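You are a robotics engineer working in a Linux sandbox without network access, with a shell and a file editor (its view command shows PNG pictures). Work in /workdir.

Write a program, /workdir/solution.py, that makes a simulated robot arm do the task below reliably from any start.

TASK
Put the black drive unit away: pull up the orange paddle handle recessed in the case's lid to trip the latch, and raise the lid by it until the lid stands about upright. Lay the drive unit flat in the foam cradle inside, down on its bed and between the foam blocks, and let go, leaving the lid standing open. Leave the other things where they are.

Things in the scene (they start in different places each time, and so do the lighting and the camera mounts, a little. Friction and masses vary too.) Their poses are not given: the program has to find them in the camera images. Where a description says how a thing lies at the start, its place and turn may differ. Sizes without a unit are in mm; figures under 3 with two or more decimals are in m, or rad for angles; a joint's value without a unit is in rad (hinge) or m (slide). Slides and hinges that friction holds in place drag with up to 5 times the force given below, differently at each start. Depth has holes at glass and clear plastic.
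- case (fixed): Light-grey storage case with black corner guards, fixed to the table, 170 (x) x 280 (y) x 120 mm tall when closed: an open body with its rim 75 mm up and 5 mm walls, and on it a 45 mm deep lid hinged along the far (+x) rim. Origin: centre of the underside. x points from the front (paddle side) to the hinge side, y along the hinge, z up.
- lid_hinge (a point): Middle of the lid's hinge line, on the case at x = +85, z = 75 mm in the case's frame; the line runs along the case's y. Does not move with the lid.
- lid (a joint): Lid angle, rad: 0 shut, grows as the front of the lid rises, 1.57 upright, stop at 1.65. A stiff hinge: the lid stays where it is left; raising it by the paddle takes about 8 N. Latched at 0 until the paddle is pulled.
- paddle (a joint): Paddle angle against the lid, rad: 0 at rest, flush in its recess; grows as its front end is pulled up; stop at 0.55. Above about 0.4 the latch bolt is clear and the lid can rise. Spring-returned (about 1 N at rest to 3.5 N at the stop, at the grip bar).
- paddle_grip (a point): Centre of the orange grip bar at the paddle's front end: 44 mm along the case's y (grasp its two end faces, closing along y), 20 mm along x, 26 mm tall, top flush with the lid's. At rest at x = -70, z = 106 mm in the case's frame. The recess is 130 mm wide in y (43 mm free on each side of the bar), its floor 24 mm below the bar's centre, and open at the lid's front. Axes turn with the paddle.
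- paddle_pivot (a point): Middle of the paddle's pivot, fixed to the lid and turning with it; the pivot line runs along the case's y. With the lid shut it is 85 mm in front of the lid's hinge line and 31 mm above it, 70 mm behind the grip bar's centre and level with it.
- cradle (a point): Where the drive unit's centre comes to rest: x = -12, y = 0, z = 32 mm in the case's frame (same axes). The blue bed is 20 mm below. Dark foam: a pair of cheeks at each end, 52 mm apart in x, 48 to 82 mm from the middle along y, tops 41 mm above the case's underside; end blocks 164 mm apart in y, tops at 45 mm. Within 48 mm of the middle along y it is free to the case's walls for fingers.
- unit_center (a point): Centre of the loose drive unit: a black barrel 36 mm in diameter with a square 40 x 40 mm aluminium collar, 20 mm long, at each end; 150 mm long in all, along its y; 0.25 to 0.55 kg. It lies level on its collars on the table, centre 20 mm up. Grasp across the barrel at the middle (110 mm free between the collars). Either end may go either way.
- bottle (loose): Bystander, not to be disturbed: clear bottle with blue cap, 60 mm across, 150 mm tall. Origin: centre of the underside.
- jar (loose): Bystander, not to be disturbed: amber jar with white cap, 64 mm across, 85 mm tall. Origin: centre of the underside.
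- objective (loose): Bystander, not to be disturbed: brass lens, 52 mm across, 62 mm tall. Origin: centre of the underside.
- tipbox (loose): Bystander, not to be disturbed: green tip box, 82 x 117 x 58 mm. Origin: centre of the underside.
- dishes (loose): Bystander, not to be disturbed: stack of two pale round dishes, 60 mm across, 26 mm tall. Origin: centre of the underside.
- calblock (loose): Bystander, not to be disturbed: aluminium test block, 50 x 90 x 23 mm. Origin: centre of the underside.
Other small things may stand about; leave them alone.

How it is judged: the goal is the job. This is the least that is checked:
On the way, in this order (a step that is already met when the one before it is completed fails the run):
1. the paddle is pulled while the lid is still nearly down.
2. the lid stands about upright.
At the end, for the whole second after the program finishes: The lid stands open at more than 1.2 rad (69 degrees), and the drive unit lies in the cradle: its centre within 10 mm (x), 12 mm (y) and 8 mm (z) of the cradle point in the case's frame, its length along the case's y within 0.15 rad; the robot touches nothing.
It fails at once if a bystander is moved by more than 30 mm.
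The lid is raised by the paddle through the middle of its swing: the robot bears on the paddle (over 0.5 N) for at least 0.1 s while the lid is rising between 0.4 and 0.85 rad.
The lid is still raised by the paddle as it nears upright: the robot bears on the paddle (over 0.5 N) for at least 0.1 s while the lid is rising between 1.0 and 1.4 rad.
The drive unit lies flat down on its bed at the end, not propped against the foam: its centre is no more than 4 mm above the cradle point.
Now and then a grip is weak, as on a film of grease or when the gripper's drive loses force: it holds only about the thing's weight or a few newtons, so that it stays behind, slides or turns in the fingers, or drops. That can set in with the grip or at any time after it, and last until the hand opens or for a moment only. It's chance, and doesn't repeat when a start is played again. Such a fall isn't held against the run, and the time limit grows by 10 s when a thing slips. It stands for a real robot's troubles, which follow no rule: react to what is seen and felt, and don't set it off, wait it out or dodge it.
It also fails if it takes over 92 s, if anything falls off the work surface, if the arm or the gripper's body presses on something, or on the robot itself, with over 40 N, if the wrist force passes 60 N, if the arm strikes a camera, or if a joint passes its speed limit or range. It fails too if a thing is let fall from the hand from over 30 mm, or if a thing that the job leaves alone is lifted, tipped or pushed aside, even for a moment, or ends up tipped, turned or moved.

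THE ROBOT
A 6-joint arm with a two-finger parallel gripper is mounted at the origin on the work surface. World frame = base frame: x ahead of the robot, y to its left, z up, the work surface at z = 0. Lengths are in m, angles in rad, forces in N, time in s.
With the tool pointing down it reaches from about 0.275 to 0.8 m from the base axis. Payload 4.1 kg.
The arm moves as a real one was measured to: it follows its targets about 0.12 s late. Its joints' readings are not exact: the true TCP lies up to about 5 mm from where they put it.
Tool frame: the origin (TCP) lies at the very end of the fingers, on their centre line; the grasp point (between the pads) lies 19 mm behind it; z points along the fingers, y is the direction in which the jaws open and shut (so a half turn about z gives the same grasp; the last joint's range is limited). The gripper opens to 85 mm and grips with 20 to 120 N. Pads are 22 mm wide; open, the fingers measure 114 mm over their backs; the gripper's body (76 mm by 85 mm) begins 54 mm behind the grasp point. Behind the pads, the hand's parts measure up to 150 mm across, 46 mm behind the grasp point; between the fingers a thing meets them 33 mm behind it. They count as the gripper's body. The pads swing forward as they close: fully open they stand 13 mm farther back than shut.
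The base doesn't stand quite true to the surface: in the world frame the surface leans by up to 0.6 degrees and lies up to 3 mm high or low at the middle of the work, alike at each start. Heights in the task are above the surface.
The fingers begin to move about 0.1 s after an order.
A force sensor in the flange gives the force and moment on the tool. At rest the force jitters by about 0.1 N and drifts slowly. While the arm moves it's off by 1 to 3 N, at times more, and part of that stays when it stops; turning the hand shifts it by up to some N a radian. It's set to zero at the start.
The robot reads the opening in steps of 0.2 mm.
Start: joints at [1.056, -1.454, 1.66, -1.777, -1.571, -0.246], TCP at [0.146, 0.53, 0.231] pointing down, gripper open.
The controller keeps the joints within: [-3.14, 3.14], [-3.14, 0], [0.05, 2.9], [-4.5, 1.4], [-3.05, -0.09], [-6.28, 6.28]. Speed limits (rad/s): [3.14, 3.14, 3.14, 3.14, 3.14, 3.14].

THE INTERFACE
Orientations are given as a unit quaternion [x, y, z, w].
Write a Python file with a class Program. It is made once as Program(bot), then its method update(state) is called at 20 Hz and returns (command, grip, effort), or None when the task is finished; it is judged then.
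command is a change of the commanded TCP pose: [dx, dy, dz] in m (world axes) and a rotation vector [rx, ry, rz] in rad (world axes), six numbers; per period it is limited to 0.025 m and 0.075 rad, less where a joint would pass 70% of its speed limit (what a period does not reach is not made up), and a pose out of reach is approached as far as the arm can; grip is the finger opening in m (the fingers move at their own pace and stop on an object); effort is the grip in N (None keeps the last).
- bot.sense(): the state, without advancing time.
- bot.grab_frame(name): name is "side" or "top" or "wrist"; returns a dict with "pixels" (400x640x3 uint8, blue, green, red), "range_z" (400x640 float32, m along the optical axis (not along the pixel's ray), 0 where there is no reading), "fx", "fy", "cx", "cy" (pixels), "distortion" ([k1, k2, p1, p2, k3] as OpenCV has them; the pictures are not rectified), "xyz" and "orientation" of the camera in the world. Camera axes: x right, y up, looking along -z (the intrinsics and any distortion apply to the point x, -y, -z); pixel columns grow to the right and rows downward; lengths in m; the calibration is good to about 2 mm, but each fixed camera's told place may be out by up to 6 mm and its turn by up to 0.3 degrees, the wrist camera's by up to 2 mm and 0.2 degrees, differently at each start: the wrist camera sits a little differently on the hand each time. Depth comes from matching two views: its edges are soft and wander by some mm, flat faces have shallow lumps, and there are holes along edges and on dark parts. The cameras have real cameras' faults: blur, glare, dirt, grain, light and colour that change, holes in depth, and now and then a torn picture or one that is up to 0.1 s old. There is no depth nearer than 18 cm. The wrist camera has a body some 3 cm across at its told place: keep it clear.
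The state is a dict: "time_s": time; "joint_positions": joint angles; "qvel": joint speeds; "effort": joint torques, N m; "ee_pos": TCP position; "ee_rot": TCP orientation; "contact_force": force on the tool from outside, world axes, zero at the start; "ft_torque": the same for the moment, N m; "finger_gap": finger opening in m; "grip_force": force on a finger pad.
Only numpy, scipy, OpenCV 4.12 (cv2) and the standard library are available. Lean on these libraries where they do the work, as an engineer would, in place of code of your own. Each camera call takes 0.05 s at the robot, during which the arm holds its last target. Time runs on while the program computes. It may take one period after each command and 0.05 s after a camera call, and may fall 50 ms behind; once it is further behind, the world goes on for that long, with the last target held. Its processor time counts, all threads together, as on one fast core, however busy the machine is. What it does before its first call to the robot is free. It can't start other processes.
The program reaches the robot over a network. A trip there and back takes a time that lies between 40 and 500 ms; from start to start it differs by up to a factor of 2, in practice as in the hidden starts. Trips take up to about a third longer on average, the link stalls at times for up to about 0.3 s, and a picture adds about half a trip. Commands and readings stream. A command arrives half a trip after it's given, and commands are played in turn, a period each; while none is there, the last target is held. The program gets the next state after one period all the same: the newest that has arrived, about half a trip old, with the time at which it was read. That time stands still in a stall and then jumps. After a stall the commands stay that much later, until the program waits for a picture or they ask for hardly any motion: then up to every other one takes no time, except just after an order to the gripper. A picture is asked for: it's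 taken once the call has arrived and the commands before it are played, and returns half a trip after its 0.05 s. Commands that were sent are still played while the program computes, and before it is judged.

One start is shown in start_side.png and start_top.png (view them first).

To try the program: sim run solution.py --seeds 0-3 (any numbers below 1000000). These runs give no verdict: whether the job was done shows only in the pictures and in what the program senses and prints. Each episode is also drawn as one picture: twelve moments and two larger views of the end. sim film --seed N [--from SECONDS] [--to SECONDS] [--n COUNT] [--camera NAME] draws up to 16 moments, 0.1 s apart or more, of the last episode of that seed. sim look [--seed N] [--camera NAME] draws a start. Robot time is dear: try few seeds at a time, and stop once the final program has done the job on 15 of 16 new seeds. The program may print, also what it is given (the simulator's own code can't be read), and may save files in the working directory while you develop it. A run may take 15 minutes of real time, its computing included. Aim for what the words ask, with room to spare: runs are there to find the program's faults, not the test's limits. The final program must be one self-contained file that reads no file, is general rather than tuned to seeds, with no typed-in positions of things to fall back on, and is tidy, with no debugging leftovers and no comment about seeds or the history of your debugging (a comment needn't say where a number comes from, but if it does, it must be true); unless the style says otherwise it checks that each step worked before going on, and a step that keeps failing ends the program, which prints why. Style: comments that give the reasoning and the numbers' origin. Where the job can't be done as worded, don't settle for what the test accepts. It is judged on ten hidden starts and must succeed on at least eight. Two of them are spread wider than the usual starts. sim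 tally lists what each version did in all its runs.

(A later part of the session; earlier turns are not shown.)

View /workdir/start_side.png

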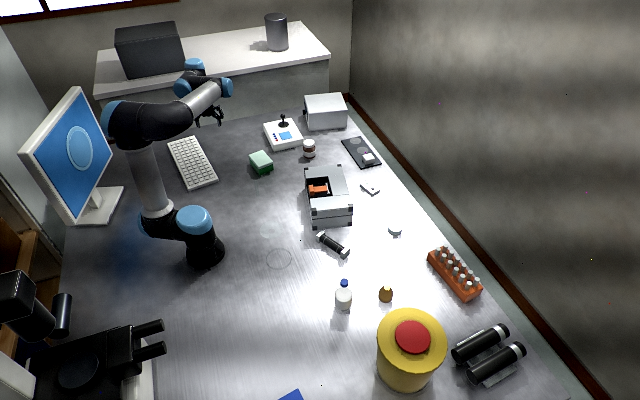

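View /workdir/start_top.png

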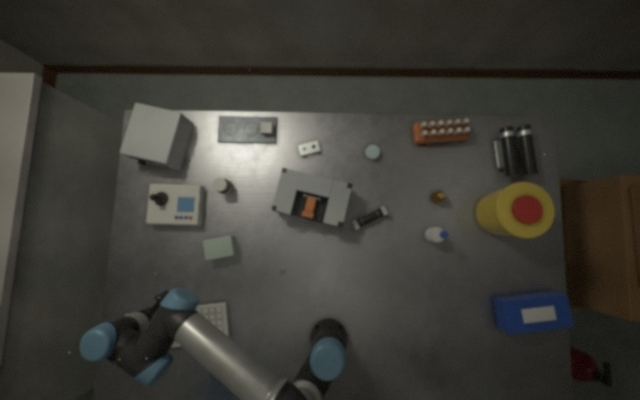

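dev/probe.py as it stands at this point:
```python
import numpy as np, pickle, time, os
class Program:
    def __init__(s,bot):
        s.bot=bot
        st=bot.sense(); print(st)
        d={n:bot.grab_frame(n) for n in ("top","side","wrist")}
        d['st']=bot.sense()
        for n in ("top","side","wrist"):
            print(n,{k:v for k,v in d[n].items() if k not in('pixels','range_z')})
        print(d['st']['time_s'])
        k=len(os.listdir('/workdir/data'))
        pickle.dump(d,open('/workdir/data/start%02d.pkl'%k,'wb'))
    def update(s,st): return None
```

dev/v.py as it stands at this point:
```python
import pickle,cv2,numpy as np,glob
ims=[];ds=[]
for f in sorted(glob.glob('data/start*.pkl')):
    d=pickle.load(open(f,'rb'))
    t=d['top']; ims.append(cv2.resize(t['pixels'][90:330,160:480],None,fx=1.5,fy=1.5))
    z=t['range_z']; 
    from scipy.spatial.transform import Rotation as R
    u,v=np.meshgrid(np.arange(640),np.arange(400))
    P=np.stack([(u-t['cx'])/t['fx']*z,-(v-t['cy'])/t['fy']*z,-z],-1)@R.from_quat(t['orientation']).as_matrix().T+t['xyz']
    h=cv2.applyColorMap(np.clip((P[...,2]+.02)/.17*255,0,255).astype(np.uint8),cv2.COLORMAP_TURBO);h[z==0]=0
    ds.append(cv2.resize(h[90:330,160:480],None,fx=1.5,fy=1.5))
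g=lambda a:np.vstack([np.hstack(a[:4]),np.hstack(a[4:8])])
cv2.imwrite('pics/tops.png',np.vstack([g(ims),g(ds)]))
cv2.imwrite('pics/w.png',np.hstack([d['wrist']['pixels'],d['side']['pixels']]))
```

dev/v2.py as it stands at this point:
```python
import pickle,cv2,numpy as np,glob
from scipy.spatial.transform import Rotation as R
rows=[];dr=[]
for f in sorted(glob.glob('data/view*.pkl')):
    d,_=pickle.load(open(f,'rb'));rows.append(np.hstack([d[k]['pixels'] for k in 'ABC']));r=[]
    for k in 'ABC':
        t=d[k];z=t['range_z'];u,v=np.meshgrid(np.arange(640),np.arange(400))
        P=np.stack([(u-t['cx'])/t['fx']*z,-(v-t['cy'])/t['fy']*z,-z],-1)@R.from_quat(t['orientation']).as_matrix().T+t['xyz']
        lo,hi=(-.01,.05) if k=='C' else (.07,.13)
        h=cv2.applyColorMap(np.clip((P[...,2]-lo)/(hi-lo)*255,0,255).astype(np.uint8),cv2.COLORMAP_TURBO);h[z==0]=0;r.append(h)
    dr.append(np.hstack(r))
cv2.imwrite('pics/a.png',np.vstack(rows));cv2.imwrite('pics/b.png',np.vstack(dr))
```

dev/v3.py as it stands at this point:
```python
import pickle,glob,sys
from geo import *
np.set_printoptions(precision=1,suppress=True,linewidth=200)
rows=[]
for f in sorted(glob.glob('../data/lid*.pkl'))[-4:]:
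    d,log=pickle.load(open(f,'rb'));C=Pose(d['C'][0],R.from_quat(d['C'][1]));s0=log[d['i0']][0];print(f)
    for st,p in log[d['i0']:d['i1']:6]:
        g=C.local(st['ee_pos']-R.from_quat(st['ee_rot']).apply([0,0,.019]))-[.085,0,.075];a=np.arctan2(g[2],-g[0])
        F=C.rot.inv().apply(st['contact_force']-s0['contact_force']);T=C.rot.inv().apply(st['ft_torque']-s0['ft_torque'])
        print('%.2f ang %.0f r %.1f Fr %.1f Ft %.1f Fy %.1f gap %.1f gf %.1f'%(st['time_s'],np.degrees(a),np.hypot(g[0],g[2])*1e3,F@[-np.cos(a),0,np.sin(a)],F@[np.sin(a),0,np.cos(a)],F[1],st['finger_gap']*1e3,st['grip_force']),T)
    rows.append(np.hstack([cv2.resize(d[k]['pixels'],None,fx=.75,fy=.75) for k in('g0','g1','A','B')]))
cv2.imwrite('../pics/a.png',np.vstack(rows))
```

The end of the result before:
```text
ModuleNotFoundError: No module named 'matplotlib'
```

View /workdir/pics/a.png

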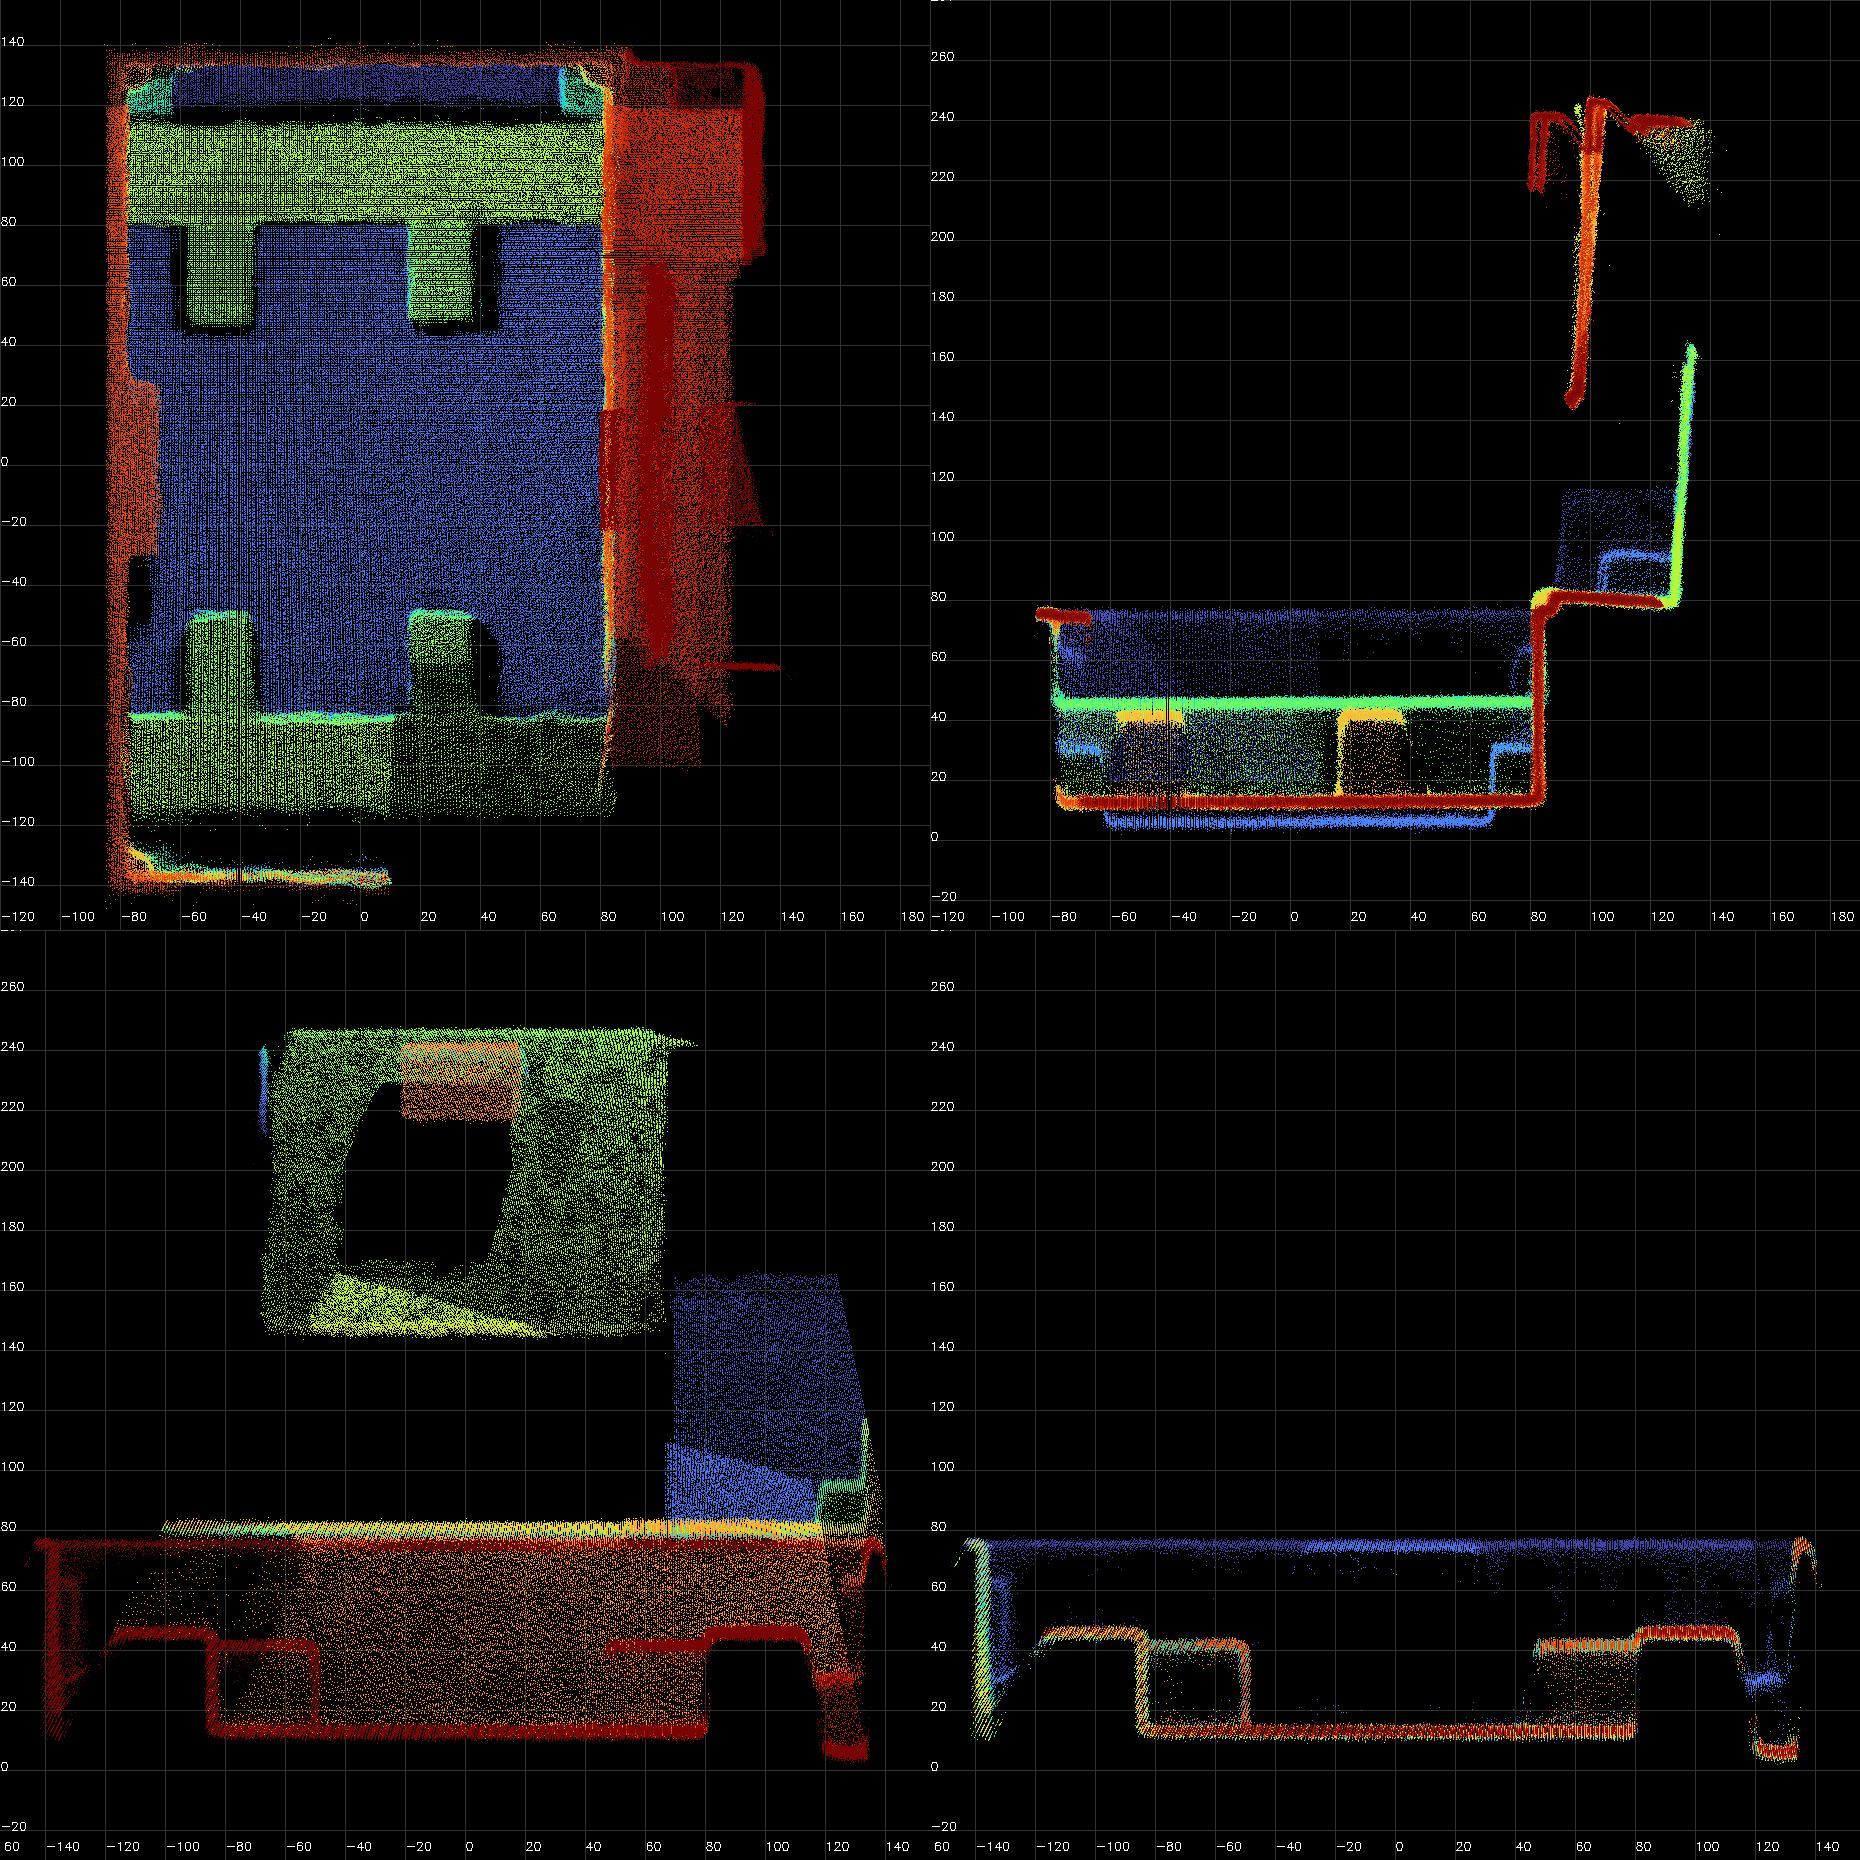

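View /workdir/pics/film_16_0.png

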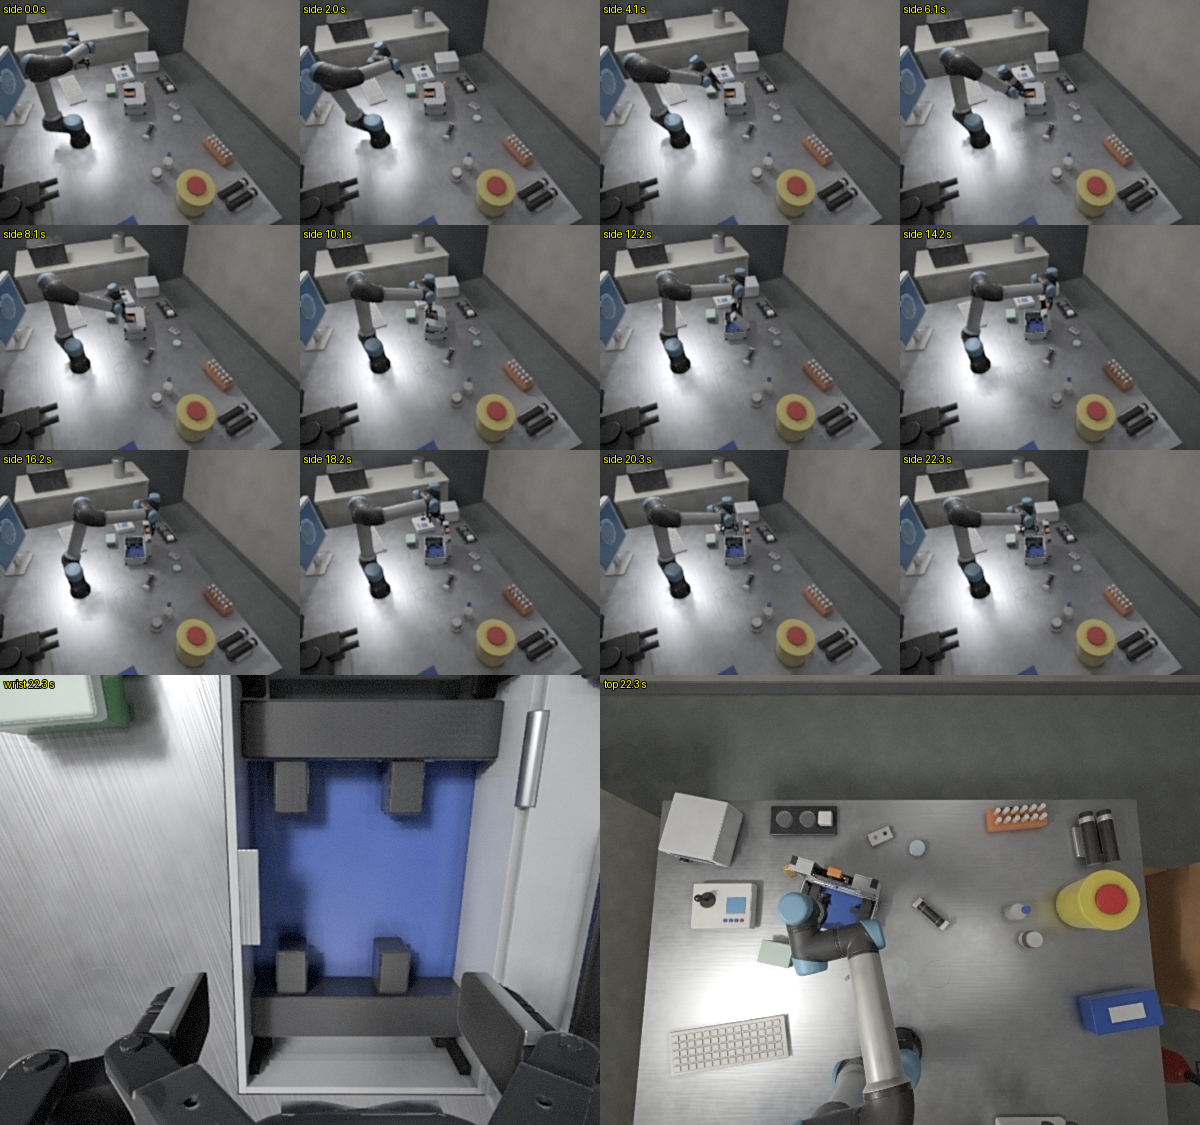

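```bash
cd /workdir; cat > solution.py <<'E'
"""Open the case by its paddle and lay the drive unit in the cradle.

Things are found by fitting solid models to depth pictures: the colour pictures can be
nearly black or burnt out, while depth stays usable. The top camera gives rough places,
the wrist camera exact ones. The job is written as generators that yield one command
per period, and every step is checked and, if need be, done again from a fresh look.

Lengths are in m and angles in rad, except that boxes() takes mm. Sizes come from the
task's description unless marked as measured (read off wrist depth pictures).
"""
import cv2
import numpy as np
from scipy.ndimage import uniform_filter1d
from scipy.optimize import least_squares
from scipy.spatial.transform import Rotation, Slerp

MM = 1e-3
PERIOD = 0.05
UP = np.array([0.0, 0.0, 1.0])
DOWN = Rotation.from_rotvec([np.pi, 0, 0])  # fingers down, camera on the +x side

HINGE = np.array([85, 0, 75]) * MM           # in the case's frame
PIVOT = np.array([-85, 0, 31]) * MM          # from the hinge, lid shut
BAR = np.array([-70, 0, 0]) * MM             # from the pivot, paddle at rest
CRADLE = np.array([-12, 0, 32]) * MM
BAR_WIDTH, BARREL_WIDTH = 44 * MM, 36 * MM

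PADDLE_PULL = 0.5      # the latch is clear above 0.4, the stop is at 0.55
# The pads' friction may turn the paddle back once the lid is free, and then the bar's
# place overstates nothing but understates the lid by up to 0.23. So aiming at 1.5 ends
# between there and the lid's stop, where the paddle gives way before anything jams.
LID_AIM = 1.5
LID_UPRIGHT = 1.45
BAR_DEPTH = 19 * MM     # bar behind the TCP: the tips pass 5 mm over the recess floor
BARREL_DEPTH = 14 * MM  # barrel behind the TCP: the tips stay 6 mm off table and bed
BAR_OPENING = 64 * MM   # 10 mm free beside the bar, 18 mm beside the recess walls
FULL_OPENING = 85 * MM
GRIP = 30.0             # N; gentle enough for the bar to turn between the pads

SAFE_HEIGHT = 0.28      # TCP for travel and looks: the lid reaches 0.251 at most
CARRY_HEIGHT = 0.125    # unit's centre: its collars pass 30 mm over the rim
ATTEMPTS = 4


class Failure(Exception):
    """A step keeps failing, so the program has to end."""


# ---------------------------------------------------------------- geometry

class Pose:
    def __init__(self, pos, rot):
        self.pos, self.rot = np.array(pos, float), rot

    def __mul__(self, other):
        return Pose(self.world(other.pos), self.rot * other.rot)

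    def world(self, points):
        return self.rot.apply(points) + self.pos

    def local(self, points):
        return (points - self.pos) @ self.rot.as_matrix()

    def axis(self, i):
        return self.rot.as_matrix()[:, i]

    def shifted(self, offset):
        return Pose(self.pos + offset, self.rot)

    def backed(self, distance):
        """The tool drawn back along its fingers."""
        return self.shifted(-distance * self.axis(2))

    def at_height(self, z):
        return Pose([*self.pos[:2], z], self.rot)


def pitched(angle):
    return Rotation.from_rotvec([0, angle, 0])


def yawed(angle):
    return Rotation.from_rotvec([0, 0, angle])


def heading(vector):
    return np.arctan2(vector[1], vector[0])


def unit_vector(vector):
    return vector / np.linalg.norm(vector)


ACROSS = yawed(np.pi / 2) * DOWN  # in the case's frame: jaws along x, as for the cradle


def elbow_angle(tool):
    """Elbow joint for a tool pose: near 0 the arm is stretched, near 2.9 folded.

    The link lengths are the UR5e's, which reproduce the start pose to 1 mm."""
    wrist = tool.pos - 0.273 * tool.axis(2)
    azimuth = heading(wrist) - np.arcsin(min(1.0, 0.1333 / np.hypot(*wrist[:2])))
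    normal = yawed(azimuth).apply([0, 1, 0])
    outward = unit_vector(np.cross(tool.axis(2), normal))
    span = wrist - 0.1333 * normal - 0.0997 * outward - 0.1625 * UP
    cosine = (span @ span - 0.425 ** 2 - 0.3922 ** 2) / (2 * 0.425 * 0.3922)
    return np.arccos(np.clip(cosine, -1, 1))


# ---------------------------------------------------------------- solid models
# Each gives the signed distance of points, in the thing's frame, from its surface.

def boxes(points, *bounds):
    """Union of boxes (x0, x1, y0, y1, z0, z1) in mm, mirrored about y = 0."""
    x, y, z = points[:, 0] / MM, np.abs(points[:, 1]) / MM, points[:, 2] / MM
    nearest = np.inf
    for x0, x1, y0, y1, z0, z1 in bounds:
        d = np.array([np.maximum(x0 - x, x - x1), np.maximum(y0 - y, y - y1),
                      np.maximum(z0 - z, z - z1)])
        outside = np.sqrt((np.maximum(d, 0) ** 2).sum(0))
        nearest = np.minimum(nearest, outside + np.minimum(d.max(0), 0))
    return nearest * MM


def shut_case_model(p):
    """A block with the recess (its back wall at x = 12 is measured) and the bar."""
    block = np.maximum(boxes(p, (-85, 85, -140, 140, 0, 120)),
                       -boxes(p, (-200, 12, -65, 65, 82, 200)))
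    return np.minimum(block, boxes(p, (-80, -60, -22, 22, 93, 119)))


def body_model(p):
    """The case without its lid. The foam's outer faces and the strike are measured."""
    shell = np.maximum(boxes(p, (-85, 85, -140, 140, 0, 75)),
                       -boxes(p, (-80, 80, -135, 135, 5, 200)))
    return np.minimum(shell, boxes(
        p,
        (-80, 80, -116, 116, -20, 12),                         # bed
        (-80, 80, 82, 116, 0, 45),                             # end blocks
        (-60, -38, 48, 90, 0, 41), (14, 36, 48, 90, 0, 41),    # cheeks
        (-85, -69, -30, 30, 69, 74)))                          # latch strike


def lid_model(p, angle):
    """The hollow lid, in the case's frame. Its inner parts are measured."""
    p = Pose(HINGE, pitched(angle)).local(p)
    shell = np.maximum(boxes(p, (-170, 0, -140, 140, 0, 45)),
                       -boxes(p, (-165, -5, -135, 135, -100, 41)))
    shell = np.minimum(shell, boxes(p, (-170, -69, -69, 69, 3, 45)))
    shell = np.maximum(shell, -boxes(p, (-300, -73, -65, 65, 7, 100)))
    return np.minimum(shell, boxes(
        p,
        (-165, -145, -22, 22, 18, 44), (-145, -80, -16, 16, 26, 35),  # bar and paddle
        (-165, -140, -20, 20, -15, 3)))                               # latch bolt


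def unit_model(p):
    barrel = np.maximum(np.hypot(p[:, 0], p[:, 2]) - BARREL_WIDTH / 2,
                        np.abs(p[:, 1]) - 60 * MM)
    return np.minimum(barrel, boxes(p, (-20, 20, 55, 75, -20, 20)))


def hand_model(p, opening):
    """The room the hand sweeps as it comes in along its fingers, in the tool frame.

    The fingers' backs and the knuckles are taken to move in and out with the pads.
    The widths of linkage and wrist are estimates."""
    half = opening / MM / 2
    return boxes(
        p,
        (-11, 11, half, half + 15, -330, -2),          # fingers
        (-20, 20, -half - 33, half + 33, -330, -47),   # knuckles
        (-43, 43, -70, 70, -330, -73),                 # linkage and body
        (0, 88, -31, 31, -330, -122),                  # camera
        (-60, 60, -60, 60, -330, -173))                # wrist


# ---------------------------------------------------------------- vision

class Cloud:
    """A depth picture as a grid of world points."""

    def __init__(self, frame):
        z = frame["range_z"]
        matrix = np.array([[frame["fx"], 0, frame["cx"]],
                           [0, frame["fy"], frame["cy"]], [0, 0, 1]])
        x, y = cv2.initInverseRectificationMap(
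            matrix, np.asarray(frame["distortion"], float), None, np.eye(3),
            z.shape[::-1], cv2.CV_32FC1)
        camera = Pose(frame["xyz"], Rotation.from_quat(frame["orientation"]))
        self.grid = np.dstack([x * z, -y * z, -z]) @ camera.rot.as_matrix().T + camera.pos
        self.valid = z > 0
        # Soft depth edges leave points hanging in the air between a thing and what is
        # behind it. They show as steps of over 3 % of the range across three pixels.
        window = np.ones((3, 3), np.uint8)
        step = cv2.dilate(z, window) - cv2.erode(np.where(self.valid, z, np.inf), window)
        self.solid = self.valid & (step < 0.03 * z)

    def points(self, stride):
        return self.grid[::stride, ::stride][self.solid[::stride, ::stride]]


def thinned(points, count):
    return points[::max(1, len(points) // count)]


def fit(model, points, start):
    """The pose that lays a model on the points; those over 2 mm off count little."""
    def moved(x):  # turns are scaled by a 0.1 m lever to weigh like the shifts
        return start * Pose(x[:3], Rotation.from_rotvec(x[3:] / 0.1))

    result = least_squares(lambda x: model(moved(x).local(points)), np.zeros(6),
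                           loss="cauchy", f_scale=2 * MM, x_scale=0.01,
                           ftol=1e-5, max_nfev=30)
    return moved(result.x)


def share_on(model, points, pose):
    """The share of the points within 2.5 mm of the model; wrist depth is good to 1 mm."""
    return np.mean(np.abs(model(pose.local(points))) < 2.5 * MM)


class HeightMap:
    """The top camera's view of the space in reach, as heights above the table."""
    CELL = 5 * MM  # a little coarser than the camera's 4 mm pixels
    CORNER = np.array([0.15, -0.7])
    SHAPE = (150, 280)

    def __init__(self, cloud):
        points = cloud.grid[cloud.valid]
        cells = np.floor((points[:, :2] - self.CORNER) / self.CELL).astype(int)
        keep = np.all((cells >= 0) & (cells < self.SHAPE), axis=1)
        points, cells = points[keep], cells[keep]
        # The camera's told pose is off by enough to matter, so the table is fitted.
        terms = np.c_[points[:, :2], np.ones(len(points))]
        height = points[:, 2]
        for band in (0.03, 0.012, 0.008):
            table = np.abs(height) < band
            plane = np.linalg.lstsq(terms[table], points[table, 2], rcond=None)[0]
            height = points[:, 2] - terms @ plane
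        self.height = np.full(self.SHAPE, np.nan)
        np.fmax.at(self.height, tuple(cells.T), height)
        # Above 0.2 there is only the arm itself.
        standing = (height > 0.05) & (height < 0.2) & cloud.solid[cloud.valid][keep]
        self.tall_points = np.c_[points[standing, :2], height[standing]]

    def find(self, size, low, high):
        """Best place for a free-standing rectangle whose top lies between two heights.

        Returns its score (1 if it is filled and has a clear margin) and its pose, with
        x along the short side and away from the robot."""
        top = ((self.height > low) & (self.height < high)).astype(np.float32)
        lower = (self.height <= low).astype(np.float32)
        reach = int(np.hypot(*size) / 2 / self.CELL) + 6
        offsets = np.mgrid[-reach:reach + 1, -reach:reach + 1] * self.CELL
        best = (-np.inf, None)
        for yaw in np.radians(np.arange(-90, 90, 4)):
            along = np.tensordot(yawed(yaw).as_matrix()[:2, :2].T, offsets, 1)
            beyond = (np.abs(along) - np.reshape(size, (2, 1, 1)) / 2).max(0)
            inside, margin = beyond < 0, (beyond > 0.005) & (beyond < 0.025)
            score = (cv2.filter2D(top - 0.5 * lower, -1, inside / inside.sum())
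                     - cv2.filter2D(top, -1, margin / margin.sum()))
            cell = np.unravel_index(score.argmax(), score.shape)
            if score[cell] > best[0]:
                centre = self.CORNER + (np.array(cell) + 0.5) * self.CELL
                best = (score[cell], Pose([*centre, 0], yawed(yaw)))
        return best

    def find_case(self):
        score, pose = self.find((0.17, 0.28), 0.07, 0.14)  # recess floor to lid top
        return pose if score > 0.45 else None

    def find_unit(self):
        score, pose = self.find((0.036, 0.15), 0.022, 0.052)
        return pose.at_height(0.02) if score > 0.35 else None


def fit_case(cloud, model, guess, lowest):
    """The case's pose from the points near a guess, or None if they don't match."""
    pose, points = guess, cloud.points(3)
    for band, count in ((0.025, 1500), (0.008, 4000)):
        local = pose.local(points)
        near = thinned(points[(model(local) < band) & (local[:, 2] > lowest)], count)
        if len(near) < 500:
            return None
        pose = fit(model, near, pose)
    level = pose.axis(2) @ UP > np.cos(0.04)
    return pose if level and share_on(model, near, pose) > 0.7 else None


def fit_lid(cloud, case):
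    """The lid's angle from the points in the space it sweeps, or None."""
    p = case.local(cloud.points(4))
    radius = np.hypot(*(p - HINGE)[:, ::2].T)
    p = thinned(p[(np.abs(p[:, 1]) < 0.14) & (p[:, 2] > 0.085)
                  & (radius > 0.06) & (radius < 0.18)], 600)
    if len(p) < 100:
        return None
    angles = np.arange(0, 1.68, 0.01)
    misfit = [np.minimum(np.abs(lid_model(p, a)), 5 * MM).mean() for a in angles]
    return angles[np.argmin(misfit)] if min(misfit) < 3 * MM else None


def fit_unit(cloud, case, lid):
    """The unit's pose wherever it lies in the picture, level or not, or None.

    What is neither table nor case is split into lumps, and the model tried on each."""
    grid, loose = cloud.grid[::2, ::2], cloud.solid[::2, ::2].copy()
    loose &= (grid - case.pos) @ case.axis(2) > 0.015
    p = case.local(grid[loose])
    loose[loose] = np.minimum(body_model(p), lid_model(p, lid)) > 5 * MM
    bridged = cv2.morphologyEx(loose.astype(np.uint8), cv2.MORPH_CLOSE, np.ones((3, 3)))
    count, labels = cv2.connectedComponents(bridged)
    best_share, best = 0.75, None
    for label in range(1, count):
        lump = grid[loose & (labels == label)]
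        if len(lump) < 300:
            continue
        centre = lump.mean(0)
        along = np.linalg.eigh(np.cov(lump.T))[1][:, 2]
        if not 0.11 < np.ptp(lump @ along) < 0.3 or abs(along[2]) > 0.9:
            continue
        side = unit_vector(np.cross(along, UP))
        rot = Rotation.from_matrix(np.c_[side, along, np.cross(side, along)])
        for roll in (0, np.pi / 4):  # after a fall the collars may stand on an edge
            # The visible side's centroid is some 15 mm above the axis.
            pose = fit(unit_model, thinned(lump, 700),
                       Pose(centre - 0.015 * UP, rot * pitched(roll)))
            near = lump[unit_model(pose.local(lump)) < 0.015]
            if len(near) < 300:
                continue
            share = share_on(unit_model, near, pose)
            slices = np.histogram(pose.local(near)[:, 1], 15, (-0.075, 0.075))[0]
            if share > best_share and np.sum(slices > 5) >= 14:
                best_share, best = share, pose
    return best


def is_seated(unit, case):
    """Between the foam blocks (6 and 7 mm of play), level and down on the bed."""
    off = np.abs(case.local(unit.pos) - CRADLE)
    along = np.abs(case.rot.inv().apply(unit.axis(1)))
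    return bool(np.all(off < np.array([8, 9, 3]) * MM) and along[0] < 0.1 and along[2] < 0.04)


# ---------------------------------------------------------------- planning

def hand_on_bar(case, lid, paddle, pitch):
    """The tool pose that holds the bar at given lid and paddle angles."""
    bar = HINGE + pitched(lid).apply(PIVOT + pitched(paddle).apply(BAR))
    return (case * Pose(bar, pitched(pitch) * DOWN)).backed(-BAR_DEPTH)


def pitch_range(case):
    """The hand's pitch at the start and end of the swing.

    Paddle and lid turn by 2 rad together, far more than the arm can follow. The hand
    starts leaning back and turns with the paddle until the latch is clear; after that
    the bar turns between the pads. The elbow is kept well away from both its ends."""
    first = next((a for a in np.arange(-0.55, 0, 0.05)
                  if elbow_angle(hand_on_bar(case, 0, 0, a).backed(0.09)) < 2.65), 0.0)
    last = next((a for a in np.arange(first + 0.6, -0.5, -0.05)
                 if elbow_angle(hand_on_bar(case, LID_AIM, PADDLE_PULL, a)
                                .at_height(SAFE_HEIGHT)) > 0.6), -0.5)
    return min(first, last), last


def case_surface(case, lid):
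    """Points on the open case, also where no camera has seen it."""
    p = np.mgrid[-90:140:6, -144:146:6, 0:256:6].reshape(3, -1).T * MM
    return case.world(p[np.abs(np.minimum(body_model(p), lid_model(p, lid)) + 2 * MM) < 3 * MM])


def plan_grasp(unit, obstacles, camera_side):
    """The plainest grasp across the barrel that has room.

    Returns the tool pose, the opening, and where along the tool's x the unit's centre
    lies. Only beside a wall, as after a fall, is it other than wide open at the middle."""
    obstacles = obstacles[np.linalg.norm((obstacles - unit.pos)[:, :2], axis=1) < 0.22]
    obstacles = obstacles[unit_model(unit.local(obstacles)) > 8 * MM]
    along = unit.axis(1) * np.sign(unit.axis(1) @ camera_side or 1)
    fingers = unit_vector((along @ UP) * along - UP)
    options = [(2 * (flip < 0) + abs(slide) / 20 + (62 - opening) / 20 + abs(shift) / 10,
                flip, slide * MM, opening * MM, shift * MM)
               for flip in (1, -1) for slide in (0, 15, -15, 30, -30)
               for opening, shift in ((62, 0), (50, 0), (48, 3), (48, -3))]
    best_room, best = 0.0, None
    for _, flip, slide, opening, shift in sorted(options):
        x = flip * along
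        rot = Rotation.from_matrix(np.c_[x, np.cross(fingers, x), fingers])
        tool = Pose(unit.pos + rot.apply([-slide, shift, BARREL_DEPTH]), rot)
        # The fifth nearest point, so that a few stray ones don't count.
        room = np.partition(hand_model(tool.local(obstacles), opening), 4)[4]
        if room > best_room + 0.5 * MM:
            best_room, best = room, (tool, opening, slide)
        if room > 4 * MM:
            break
    return best


def collar_roll(unit):
    """How far the collars are turned from lying flat, 0 to pi/4."""
    rise = np.abs([unit.axis(0) @ UP, unit.axis(2) @ UP])
    return np.arctan2(rise.min(), rise.max())


def way_round_lid(case, start, goal):
    """Corners for a carry, so that it crosses the case only along the cradle's line."""
    corners = []
    for end in (start, goal):
        _, y, z = case.local(end)
        if abs(y) > 0.14:  # 0.24 leaves room to turn the unit beside the lid
            corners.append(case.world([CRADLE[0], np.copysign(max(abs(y), 0.24), y), z]))
    return corners


def carry_height(path, tall_points):
    """As low as may be, in case the unit drops, but over whatever stands by the path."""
    track = np.vstack([np.linspace(a, b, 10) for a, b in zip(path, path[1:])])
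    distance = np.linalg.norm(tall_points[:, None, :2] - track[None, :, :2], axis=2)
    heights = np.sort(tall_points[distance.min(1) < 0.11, 2])  # unit's sweep + 30 mm
    return max(CARRY_HEIGHT, heights[-3] + 0.05) if len(heights) >= 3 else CARRY_HEIGHT


# ---------------------------------------------------------------- the arm

class Arm:
    """Motions, as generators of commands. Keeps track of the commanded tool pose."""

    def __init__(self, state):
        self.state, self.fresh = state, True
        self.target = self.measured
        self.opening, self.effort = FULL_OPENING, GRIP

    def observe(self, state):
        self.fresh = state["time_s"] > self.state["time_s"]  # not so while the link stalls
        self.state = state

    @property
    def measured(self):
        return Pose(self.state["ee_pos"], Rotation.from_quat(self.state["ee_rot"]))

    @property
    def force(self):
        return np.array(self.state["contact_force"])

    def holds(self, width):
        return abs(self.state["finger_gap"] - width) < 3 * MM

    def step(self, pose):
        turn = (pose.rot * self.target.rot.inv()).as_rotvec()
        command = np.r_[pose.pos - self.target.pos, turn]
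        self.target = pose
        yield command, self.opening, self.effort

    def move(self, *poses, speed=0.3, turn_rate=1.1, holding=None):
        """Pass through poses, with corners and ends rounded over 0.4 s.

        Stops and returns False if a thing of width `holding` leaves the fingers."""
        poses = [self.target, *poses]
        times = np.cumsum([0] + [
            max(np.linalg.norm(b.pos - a.pos) / speed,
                (b.rot * a.rot.inv()).magnitude() / turn_rate, PERIOD)
            for a, b in zip(poses, poses[1:])])
        ticks = np.clip(np.arange(-4, times[-1] / PERIOD + 5) * PERIOD, 0, times[-1])
        places = np.array([np.interp(ticks, times, column)
                           for column in np.array([p.pos for p in poses]).T]).T
        turns = Slerp(times, Rotation.concatenate([p.rot for p in poses]))(ticks).as_quat()
        turns[1:] *= np.cumprod(np.sign(np.sum(turns[1:] * turns[:-1], axis=1)))[:, None]
        for row in uniform_filter1d(np.c_[places, turns], 9, axis=0, mode="nearest")[1:]:
            if holding and not self.holds(holding):
                return False
            yield from self.step(Pose(row[:3], Rotation.from_quat(row[3:])))
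        return True

    def travel(self, goal, *onward):
        """Go to a pose at a safe height, round the base and not across it."""
        start = self.target
        lift = start.at_height(max(start.pos[2], SAFE_HEIGHT))
        shares = np.linspace(0, 1, 6)[1:]
        ends = (start.pos, goal.pos)
        radii = np.interp(shares, (0, 1), [np.hypot(*p[:2]) for p in ends])
        azimuths = np.interp(shares, (0, 1), [heading(p) for p in ends])
        heights = np.interp(shares, (0, 1), (lift.pos[2], goal.pos[2]))
        turns = Slerp((0, 1), Rotation.concatenate([start.rot, goal.rot]))(shares)
        arc = [Pose([r * np.cos(a), r * np.sin(a), z], rot)
               for r, a, z, rot in zip(radii, azimuths, heights, turns)]
        yield from self.move(lift, *arc, *onward)
        yield from self.settle()

    def settle(self):
        """Wait until the arm is seen at rest on its target."""
        for _ in range(40):  # 2 s covers the longest trip, a stall and the arm's lag
            yield from self.step(self.target)
            still = np.abs(self.state["qvel"]).max() < 0.01
            if still and np.linalg.norm(self.state["ee_pos"] - self.target.pos) < 1.5 * MM:
                return
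        # The controller has dropped some motion, or something is in the way.
        self.target = self.measured

    def feel(self, goal, lead, holding=None):
        """Creep in a straight line to a place; stops and returns True on touching.

        Readings come too late to stop a fast move, so the target is never more than
        `lead` ahead of the arm's last known place. The arm gives by about 1 mm for
        10 N, so that bounds the force however slow the link is. The sensor's offset
        wanders by up to 3 N in motion, so a touch is 6 N more than at the outset."""
        start, zero = self.target, self.force
        length = np.linalg.norm(goal - start.pos)
        direction, sent = (goal - start.pos) / length, 0.0
        while not holding or self.holds(holding):
            reached = (self.state["ee_pos"] - start.pos) @ direction
            if np.linalg.norm(self.force - zero) > 6:
                yield from self.step(start.shifted(direction * min(sent, reached)))
                return True
            if sent >= length:
                break
            sent = min(length, sent + lead / 4, max(sent + 0.02 * MM, reached + lead))
            yield from self.step(start.shifted(direction * sent))
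        return False

    def set_fingers(self, opening):
        """Order an opening and wait until the fingers have moved and stopped."""
        self.opening, self.effort = opening, GRIP
        gaps = [self.state["finger_gap"]]
        for _ in range(50):
            yield from self.step(self.target)
            if self.fresh:
                gaps.append(self.state["finger_gap"])
            moved = abs(gaps[-1] - gaps[0]) > 2 * MM or abs(gaps[-1] - opening) < MM
            if moved and len(gaps) > 3 and np.ptp(gaps[-3:]) < 0.3 * MM:
                return


# ---------------------------------------------------------------- the job

class Program:
    def __init__(self, bot):
        self.bot = bot
        self.arm = Arm(bot.sense())
        self.park = self.arm.target  # the start pose, clear of the top camera's view
        self.case = None
        self.lid = 0.0
        self.view = None             # the latest picture
        self.tall_points = None      # whatever stands high enough to be in a carry's way
        self.job = self.run()

    def update(self, state):
        self.arm.observe(state)
        try:
            return next(self.job, None)
        except Failure as reason:
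            print(f"Giving up: {reason}.")
            return None

    def report(self, text):
        print(f"{self.arm.state['time_s']:5.1f} s: {text}")

    def look(self, camera, find, tries=3):
        """What `find` makes of a picture; as some are faulty, None only after several."""
        for _ in range(tries):
            self.view = Cloud(self.bot.grab_frame(camera))
            found = find(self.view)
            if found is not None:
                return found
        return None

    def run(self):
        unit = self.look("top", self.survey)
        if unit is None:
            raise Failure("the top camera does not show both the case and the drive unit")
        yield from self.open_lid()
        yield from self.stow_unit(unit)
        self.report(f"done: the unit lies in the cradle, the lid at {self.lid:.2f} rad")

    def survey(self, cloud):
        """Note the case and the other tall things; returns the unit's rough pose."""
        heights = HeightMap(cloud)
        self.case = heights.find_case()
        if self.case is None:
            return None
        tall = heights.tall_points
        self.tall_points = tall[shut_case_model(self.case.local(tall)) > 0.025]
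        return heights.find_unit()

    # ------------------------------------------------------------ the lid

    def open_lid(self):
        arm = self.arm
        # From 90 mm back the lid fills the picture and is just beyond the blind 18 cm.
        viewpoint = hand_on_bar(self.case, 0, 0, pitch_range(self.case)[0]).backed(0.09)
        yield from arm.travel(viewpoint.at_height(0.24), viewpoint)
        case = self.look("wrist", lambda c: fit_case(c, shut_case_model, self.case, 0.06))
        if case is None:
            raise Failure("the wrist camera does not find the shut case")
        self.case = case

        for _ in range(ATTEMPTS + 1):
            swung = yield from self.raise_lid()
            if swung:
                yield from self.look_into_case()
            else:
                yield from arm.travel(self.case * Pose([0.03, 0, SAFE_HEIGHT], DOWN))
                self.measure_lid()
            self.report(f"the lid stands at {self.lid:.2f} rad")
            if self.lid > LID_UPRIGHT:
                if not swung:
                    yield from self.look_into_case()
                return
        raise Failure("the lid does not come upright")

    def raise_lid(self):
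        """Take the bar wherever the lid stands, swing, and let go. True if it held."""
        arm = self.arm
        first, last = pitch_range(self.case)
        grasp = hand_on_bar(self.case, self.lid, 0, min(first + self.lid, last))
        arm.opening = BAR_OPENING
        if arm.target.pos[2] > SAFE_HEIGHT - 0.02:
            above = grasp.backed(0.07)
            yield from arm.travel(above.at_height(max(above.pos[2], SAFE_HEIGHT)),
                                  above, grasp.backed(0.04))
        yield from arm.move(grasp.backed(0.02), speed=0.15)
        yield from arm.settle()
        swung = False
        if (yield from arm.feel(grasp.pos, 4.5 * MM)):
            self.report("the fingers met something on the way to the bar")
        else:
            yield from arm.settle()
            zero = arm.force
            yield from arm.set_fingers(0)
            swung = yield from self.swing(first, last, zero)
        yield from arm.set_fingers(BAR_OPENING)
        yield from arm.move(arm.target.backed(0.05), speed=0.2)
        return swung

    def swing(self, first, last, zero):
        """Pull the paddle, then carry the bar round the hinge, at 0.3 rad/s.

        The bar's distance from the hinge hardly depends on the paddle's angle, so any
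        error across the path loads the arm directly. The path gives way to such force
        at 0.1 mm/s per N: slow enough to be stable with the arm's 10 N/mm and the lag."""
        arm, case = self.arm, self.case
        total = PADDLE_PULL + LID_AIM - self.lid
        give = np.zeros(2)  # along the radius and along the hinge
        for turn in np.linspace(0, total, int(total / 0.3 / PERIOD) + 2):
            paddle = min(turn, PADDLE_PULL)
            pose = hand_on_bar(case, self.lid + turn - paddle, paddle,
                               min(first + self.lid + turn, last))
            outward = unit_vector(pose.backed(BAR_DEPTH).pos - case.world(HINGE))
            across = np.array([outward, case.axis(1)])
            force = arm.force - zero
            if not arm.holds(BAR_WIDTH):
                self.report("the bar is not in the fingers")
                return False
            if np.linalg.norm(force) > 50:  # the wrist's limit is 60 N
                self.report("the lid resists too much")
                return False
            if arm.fresh:
                load = across @ force
                load -= np.clip(load, -2, 2)  # so much may be the sensor's drift
                give = np.clip(give + 0.1 * MM * PERIOD * load, -6 * MM, 6 * MM)
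            # A stiffer hinge needs a firmer grip, or the bar creeps out as it turns.
            drag = abs(force @ np.cross(*across))
            arm.effort = float(np.clip(1.3 * drag, arm.effort, 50))
            yield from arm.step(pose.shifted(give @ across))
        for _ in range(10):  # the arm catches up before the fingers open
            yield from arm.step(arm.target)
        return arm.holds(BAR_WIDTH)

    def measure_lid(self):
        lid = self.look("wrist", lambda c: fit_lid(c, self.case))
        if lid is None:
            raise Failure("the wrist camera does not find the lid")
        self.lid = lid

    def look_into_case(self):
        """Measure the lid and, if it is open, the cradle.

        The hand is turned as for laying the unit down, and is as high as for finding
        it, so that much of the camera's mounting error cancels between the two."""
        self.arm.opening = FULL_OPENING
        yield from self.arm.travel(self.case * Pose([-0.02, 0, SAFE_HEIGHT], ACROSS))
        self.measure_lid()
        if self.lid > LID_UPRIGHT:
            case = self.look_again(lambda c: fit_case(c, body_model, self.case, 0.008))
            if case is None:
                raise Failure("the wrist camera does not find the cradle")
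            self.case = case

    def look_again(self, find):
        """Like look(), but try the wrist picture that has just been taken first."""
        return find(self.view) or self.look("wrist", find, tries=2)

    # ------------------------------------------------------------ the unit

    def stow_unit(self, guess):
        unit = home = yield from self.find_unit(guess)
        for _ in range(ATTEMPTS + 1):
            if (yield from self.move_unit(unit, home)):
                yield from self.look_into_case()
                unit = self.look_again(self.fit_unit)
            else:
                unit = None
            if unit is None:
                below = Pose(self.arm.target.pos, self.arm.target.rot * yawed(np.pi / 2))
                unit = yield from self.find_unit(below)
            offset = (self.case.local(unit.pos) - CRADLE) / MM
            self.report(f"the unit lies {np.round(offset, 1)} mm from the cradle point")
            if is_seated(unit, self.case):
                if self.lid < 1.3:
                    raise Failure("the lid no longer stands open")
                return
        raise Failure("the unit does not come to lie in the cradle")

    def fit_unit(self, cloud):
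        return fit_unit(cloud, self.case, self.lid)

    def look_for_unit(self, guess):
        """Look down on a place with the hand turned as for grasping the unit there."""
        along = guess.axis(1) * np.sign(guess.axis(1) @ self.case.axis(1) or 1)
        self.arm.opening = FULL_OPENING
        yield from self.arm.travel(
            Pose([*guess.pos[:2], SAFE_HEIGHT], yawed(heading(along)) * DOWN))
        return self.look("wrist", self.fit_unit, tries=2)

    def find_unit(self, guess):
        """Look where it should be, then in the case, then over the whole table."""
        unit = yield from self.look_for_unit(guess)
        if unit is None:
            yield from self.look_into_case()
            unit = self.look_again(self.fit_unit)
        if unit is None:
            yield from self.arm.travel(self.park.at_height(SAFE_HEIGHT))
            guess = self.look("top", lambda c: HeightMap(c).find_unit())
            if guess is not None:
                unit = yield from self.look_for_unit(guess)
        if unit is None:
            raise Failure("the drive unit is nowhere to be seen")
        return unit

    def move_unit(self, unit, home):
        """Pick the unit up and lay it down. True if it was let go in the case."""
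        arm, case = self.arm, self.case
        obstacles = np.vstack([self.view.points(3), self.tall_points,
                               case_surface(case, self.lid)])
        plan = plan_grasp(unit, obstacles, case.axis(1))
        if plan is None:
            raise Failure("there is no room for the fingers where the unit lies")
        grasp, opening, slide = plan
        if not (yield from self.pick(grasp, opening)):
            return False

        # Collars turned by over 0.15 rad would leave under 3 mm each side in the cradle.
        # Such a unit is first put back on the table, where it falls flat.
        square = collar_roll(unit) < 0.15
        # 1 mm towards the lid keeps the knuckle a little farther from the latch strike.
        bed = case * Pose(CRADLE + [MM, 0, 0], Rotation.identity()) if square else home
        along = bed.axis(1) * np.sign(bed.axis(1) @ grasp.axis(0) or 1)
        rot = Rotation.from_matrix(np.c_[along, np.cross(along, case.axis(2)), -case.axis(2)])
        rest = Pose(bed.pos + rot.apply([-slide, 0, BARREL_DEPTH]), rot)

        if not ((yield from self.carry(grasp, rest)) and (yield from self.lower(rest))):
            self.report("the unit has slipped out of the fingers")
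            yield from arm.move(arm.target.at_height(arm.target.pos[2] + 0.03))
            return False
        yield from self.release()
        return square

    def pick(self, grasp, opening):
        arm = self.arm
        arm.opening = opening
        # The tips come level with the barrel's top 32 mm before the grasp.
        above = grasp.backed(0.06)
        yield from arm.travel(above.at_height(SAFE_HEIGHT), above, grasp.backed(0.03))
        if (yield from arm.feel(grasp.pos, 4.5 * MM)):
            self.report("the fingers met something on the way to the unit")
        else:
            yield from arm.settle()
            yield from arm.set_fingers(0)
            if arm.holds(BARREL_WIDTH):
                return True
            self.report("the fingers did not close on the barrel")
            yield from arm.set_fingers(opening)
        yield from arm.move(above, speed=0.1)
        return False

    def carry(self, grasp, rest):
        """Lift straight up, then go round the lid to above the resting place."""
        corners = way_round_lid(self.case, grasp.pos, rest.pos)
        z = carry_height([grasp.pos, *corners, rest.pos], self.tall_points) - BARREL_DEPTH
        # A unit that lay aslant hangs lower at one end until the hand has levelled.
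        lift = grasp.at_height(max(z + 0.075 * abs(grasp.axis(0) @ UP), grasp.pos[2] + 0.03))
        path = [Pose([*p[:2], z], rest.rot) for p in (*corners, rest.pos)]
        # The last leg ends with the collars 17 mm over the foam: room for a unit that
        # has slid down to the very tips of the fingers.
        return (yield from self.arm.move(lift, *path, rest.backed(0.05), speed=0.18,
                                         holding=BARREL_WIDTH))

    def lower(self, rest):
        """Creep down until the unit is felt to rest. False if it has left the fingers."""
        arm = self.arm
        yield from arm.settle()
        touched = yield from arm.feel(rest.backed(5 * MM).pos, 4 * MM, BARREL_WIDTH)
        if not touched and arm.holds(BARREL_WIDTH):
            # Up to 4 mm past the expected bed, which still keeps the tips off it.
            yield from arm.feel(rest.backed(-4 * MM).pos, 2 * MM, BARREL_WIDTH)
        return arm.holds(BARREL_WIDTH)

    def release(self):
        """Open by 10 mm only, and edge away from the front of the case: the latch strike
        is 57 mm from the cradle's middle, and the knuckle then stands out by 56."""
        arm = self.arm
        yield from arm.set_fingers(BARREL_WIDTH + 10 * MM)
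        jaws = arm.target.axis(1)
        aside = arm.target.shifted(2 * MM * jaws * np.sign(jaws @ self.case.axis(0)))
        yield from arm.move(aside, speed=0.02)
        yield from arm.move(aside.backed(0.04), aside.at_height(0.2), speed=0.2)
E
cat > dev/harness.py <<'E'
import sys,os,pickle,time
sys.path.insert(0,'/workdir')
import numpy as np, solution as S
class Bot:
    def __init__(s,b,o): s.b=b;s.o=o
    def sense(s): return s.b.sense()
    def grab_frame(s,n):
        f=s.b.grab_frame(n);s.o.frames.append((n,s.o.arm.state['time_s'],f,s.o.case and (s.o.case.pos,s.o.case.rot.as_quat()),s.o.lid));return f
class Program(S.Program):
    def __init__(s,bot):
        s.frames=[];s.log=[];super().__init__(Bot(bot,s))
    def stack(s):
        g=s.job;n=[]
        while g is not None and g.gi_frame: n.append(g.gi_code.co_name);g=g.gi_yieldfrom
        return n
    def update(s,st):
        r=super().update(st)
        s.log.append((st,s.arm.target.pos,'/'.join(s.stack()[2:-1]),s.arm.effort))
        if r is None:
            k=len([f for f in os.listdir('/workdir/data') if f.startswith('run')]);print('log',k)
            pickle.dump((s.frames,s.log),open('/workdir/data/run%03d.pkl'%k,'wb'))
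        return r
E
cat > dev/t2.py <<'E'
import sys;sys.path.insert(0,'/workdir')
from solution import *
import pickle,glob,time
for f in sorted(glob.glob('data/start*.pkl')):
    t=time.time();H=HeightMap(Cloud(pickle.load(open(f,'rb'))['top']))
    a=H.find((0.17, 0.28), 0.07, 0.14);b=H.find((0.036, 0.15), 0.022, 0.052)
    print([(round(float(s),2),p.pos.round(3),round(heading(p.axis(0)),2)) for s,p in(a,b)],np.round(pitch_range(a[1]),2),len(H.tall_points),round(time.time()-t,2))
for f in sorted(glob.glob('data/view*.pkl')):
    d,_=pickle.load(open(f,'rb'));t=time.time();g=HeightMap(Cloud(d['top'])).find_case()
    c=fit_case(Cloud(d['B']),shut_case_model,g,.06);u=fit_unit(Cloud(d['C']),c,0);print(c.pos.round(4),heading(c.axis(0)),fit_lid(Cloud(d['A']),c),u.pos.round(4),collar_roll(u),time.time()-t)
for f in sorted(glob.glob('data/lid*.pkl')):
    d,_=pickle.load(open(f,'rb'));C=Pose(d['C'][0],Rotation.from_quat(d['C'][1]))
    for k in 'AB':
        t=time.time();c=Cloud(d[k]);l=fit_lid(c,C);p=fit_case(c,body_model,C,.008);print(l,(C.local(p.pos)*1e3).round(1),(C.rot.inv()*p.rot).as_rotvec().round(4),fit_unit(c,p,l),time.time()-t)
t=time.time();print(len(case_surface(p,l)),time.time()-t)
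E
OMP_NUM_THREADS=1 python3 dev/t2.py
```

```text
[(0.91, array([ 0.582, -0.157,  0.   ]), np.float64(0.24)), (0.77, array([0.592, 0.218, 0.   ]), np.float64(-1.57))] [-0.55  0.05] 7707 0.5
[(0.88, array([ 0.572, -0.182,  0.   ]), np.float64(0.03)), (0.82, array([0.578, 0.183, 0.   ]), np.float64(0.73))] [-0.55  0.05] 7699 0.5
[(0.92, array([0.507, 0.193, 0.   ]), np.float64(-0.24)), (0.7, array([ 0.618, -0.117,  0.   ]), np.float64(-1.57))] [-0.55  0.05] 7804 0.49
[(0.92, array([0.502, 0.243, 0.   ]), np.float64(-0.31)), (0.78, array([ 0.493, -0.112,  0.   ]), np.float64(-0.73))] [-0.55  0.05] 8181 0.47
[(0.87, array([ 0.493, -0.232,  0.   ]), np.float64(-0.17)), (0.77, array([0.522, 0.248, 0.   ]), np.float64(1.08))] [-0.55  0.05] 7302 0.51
[(0.92, array([ 0.568, -0.237,  0.   ]), np.float64(-0.17)), (0.68, array([0.522, 0.268, 0.   ]), np.float64(1.43))] [-0.55  0.05] 8236 0.49
[(0.91, array([0.458, 0.233, 0.   ]), np.float64(-0.1)), (0.83, array([ 0.493, -0.062,  0.   ]), np.float64(0.31))] [-0.55  0.05] 8022 0.48
[(0.87, array([0.473, 0.278, 0.   ]), np.float64(-0.24)), (0.79, array([ 0.568, -0.102,  0.   ]), np.float64(0.94))] [-0.55  0.05] 7224 0.48
[ 0.4949  0.242  -0.0011] -0.28392970456828404 0.0 [ 0.4866 -0.1105  0.0203] 0.023891435990703733 0.49698495864868164
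[ 0.5017  0.1959 -0.0013] -0.2418694981777171 0.01 [ 0.6148 -0.1141  0.0207] 0.004735858299453409 0.48932719230651855
[ 5.866e-01 -1.610e-01  3.000e-04] 0.2746007218772966 0.02 [0.6001 0.209  0.0205] 0.011441777110393733 0.49651145935058594
[ 0.5723 -0.1808  0.0008] 0.055792897489279666 0.01 [0.5735 0.1825 0.0201] 0.002981339234629864 0.46903443336486816
1.57 [ 3.8 -2.6  0.1] [-0.0029 -0.006  -0.0006] None 0.12763714790344238
1.55 [-0.8 -2.5  0.4] [-0.0025 -0.0025  0.0022] None 0.11808395385742188
1.67 [ 2.7 -1.6  0.6] [-0.     -0.0083 -0.0023] None 0.12553167343139648
1.6400000000000001 [ 2.6 -1.7  0.9] [ 0.     -0.0075 -0.0004] None 0.11139655113220215
1.62 [ 4.3 -2.5  0.8] [-0.0004 -0.0084  0.0014] None 0.1311783790588379
1.62 [ 3.7 -2.4  0.9] [-0.0003 -0.0077  0.0027] None 0.1111292839050293
1.6400000000000001 [ 2.4 -4.1  2. ] [-0.0001 -0.0089 -0.0033] None 0.1224970817565918
1.6 [ 2.3 -3.5  1.9] [ 0.0001 -0.0094 -0.0001] None 0.12652039527893066
6976 0.027579784393310547
```

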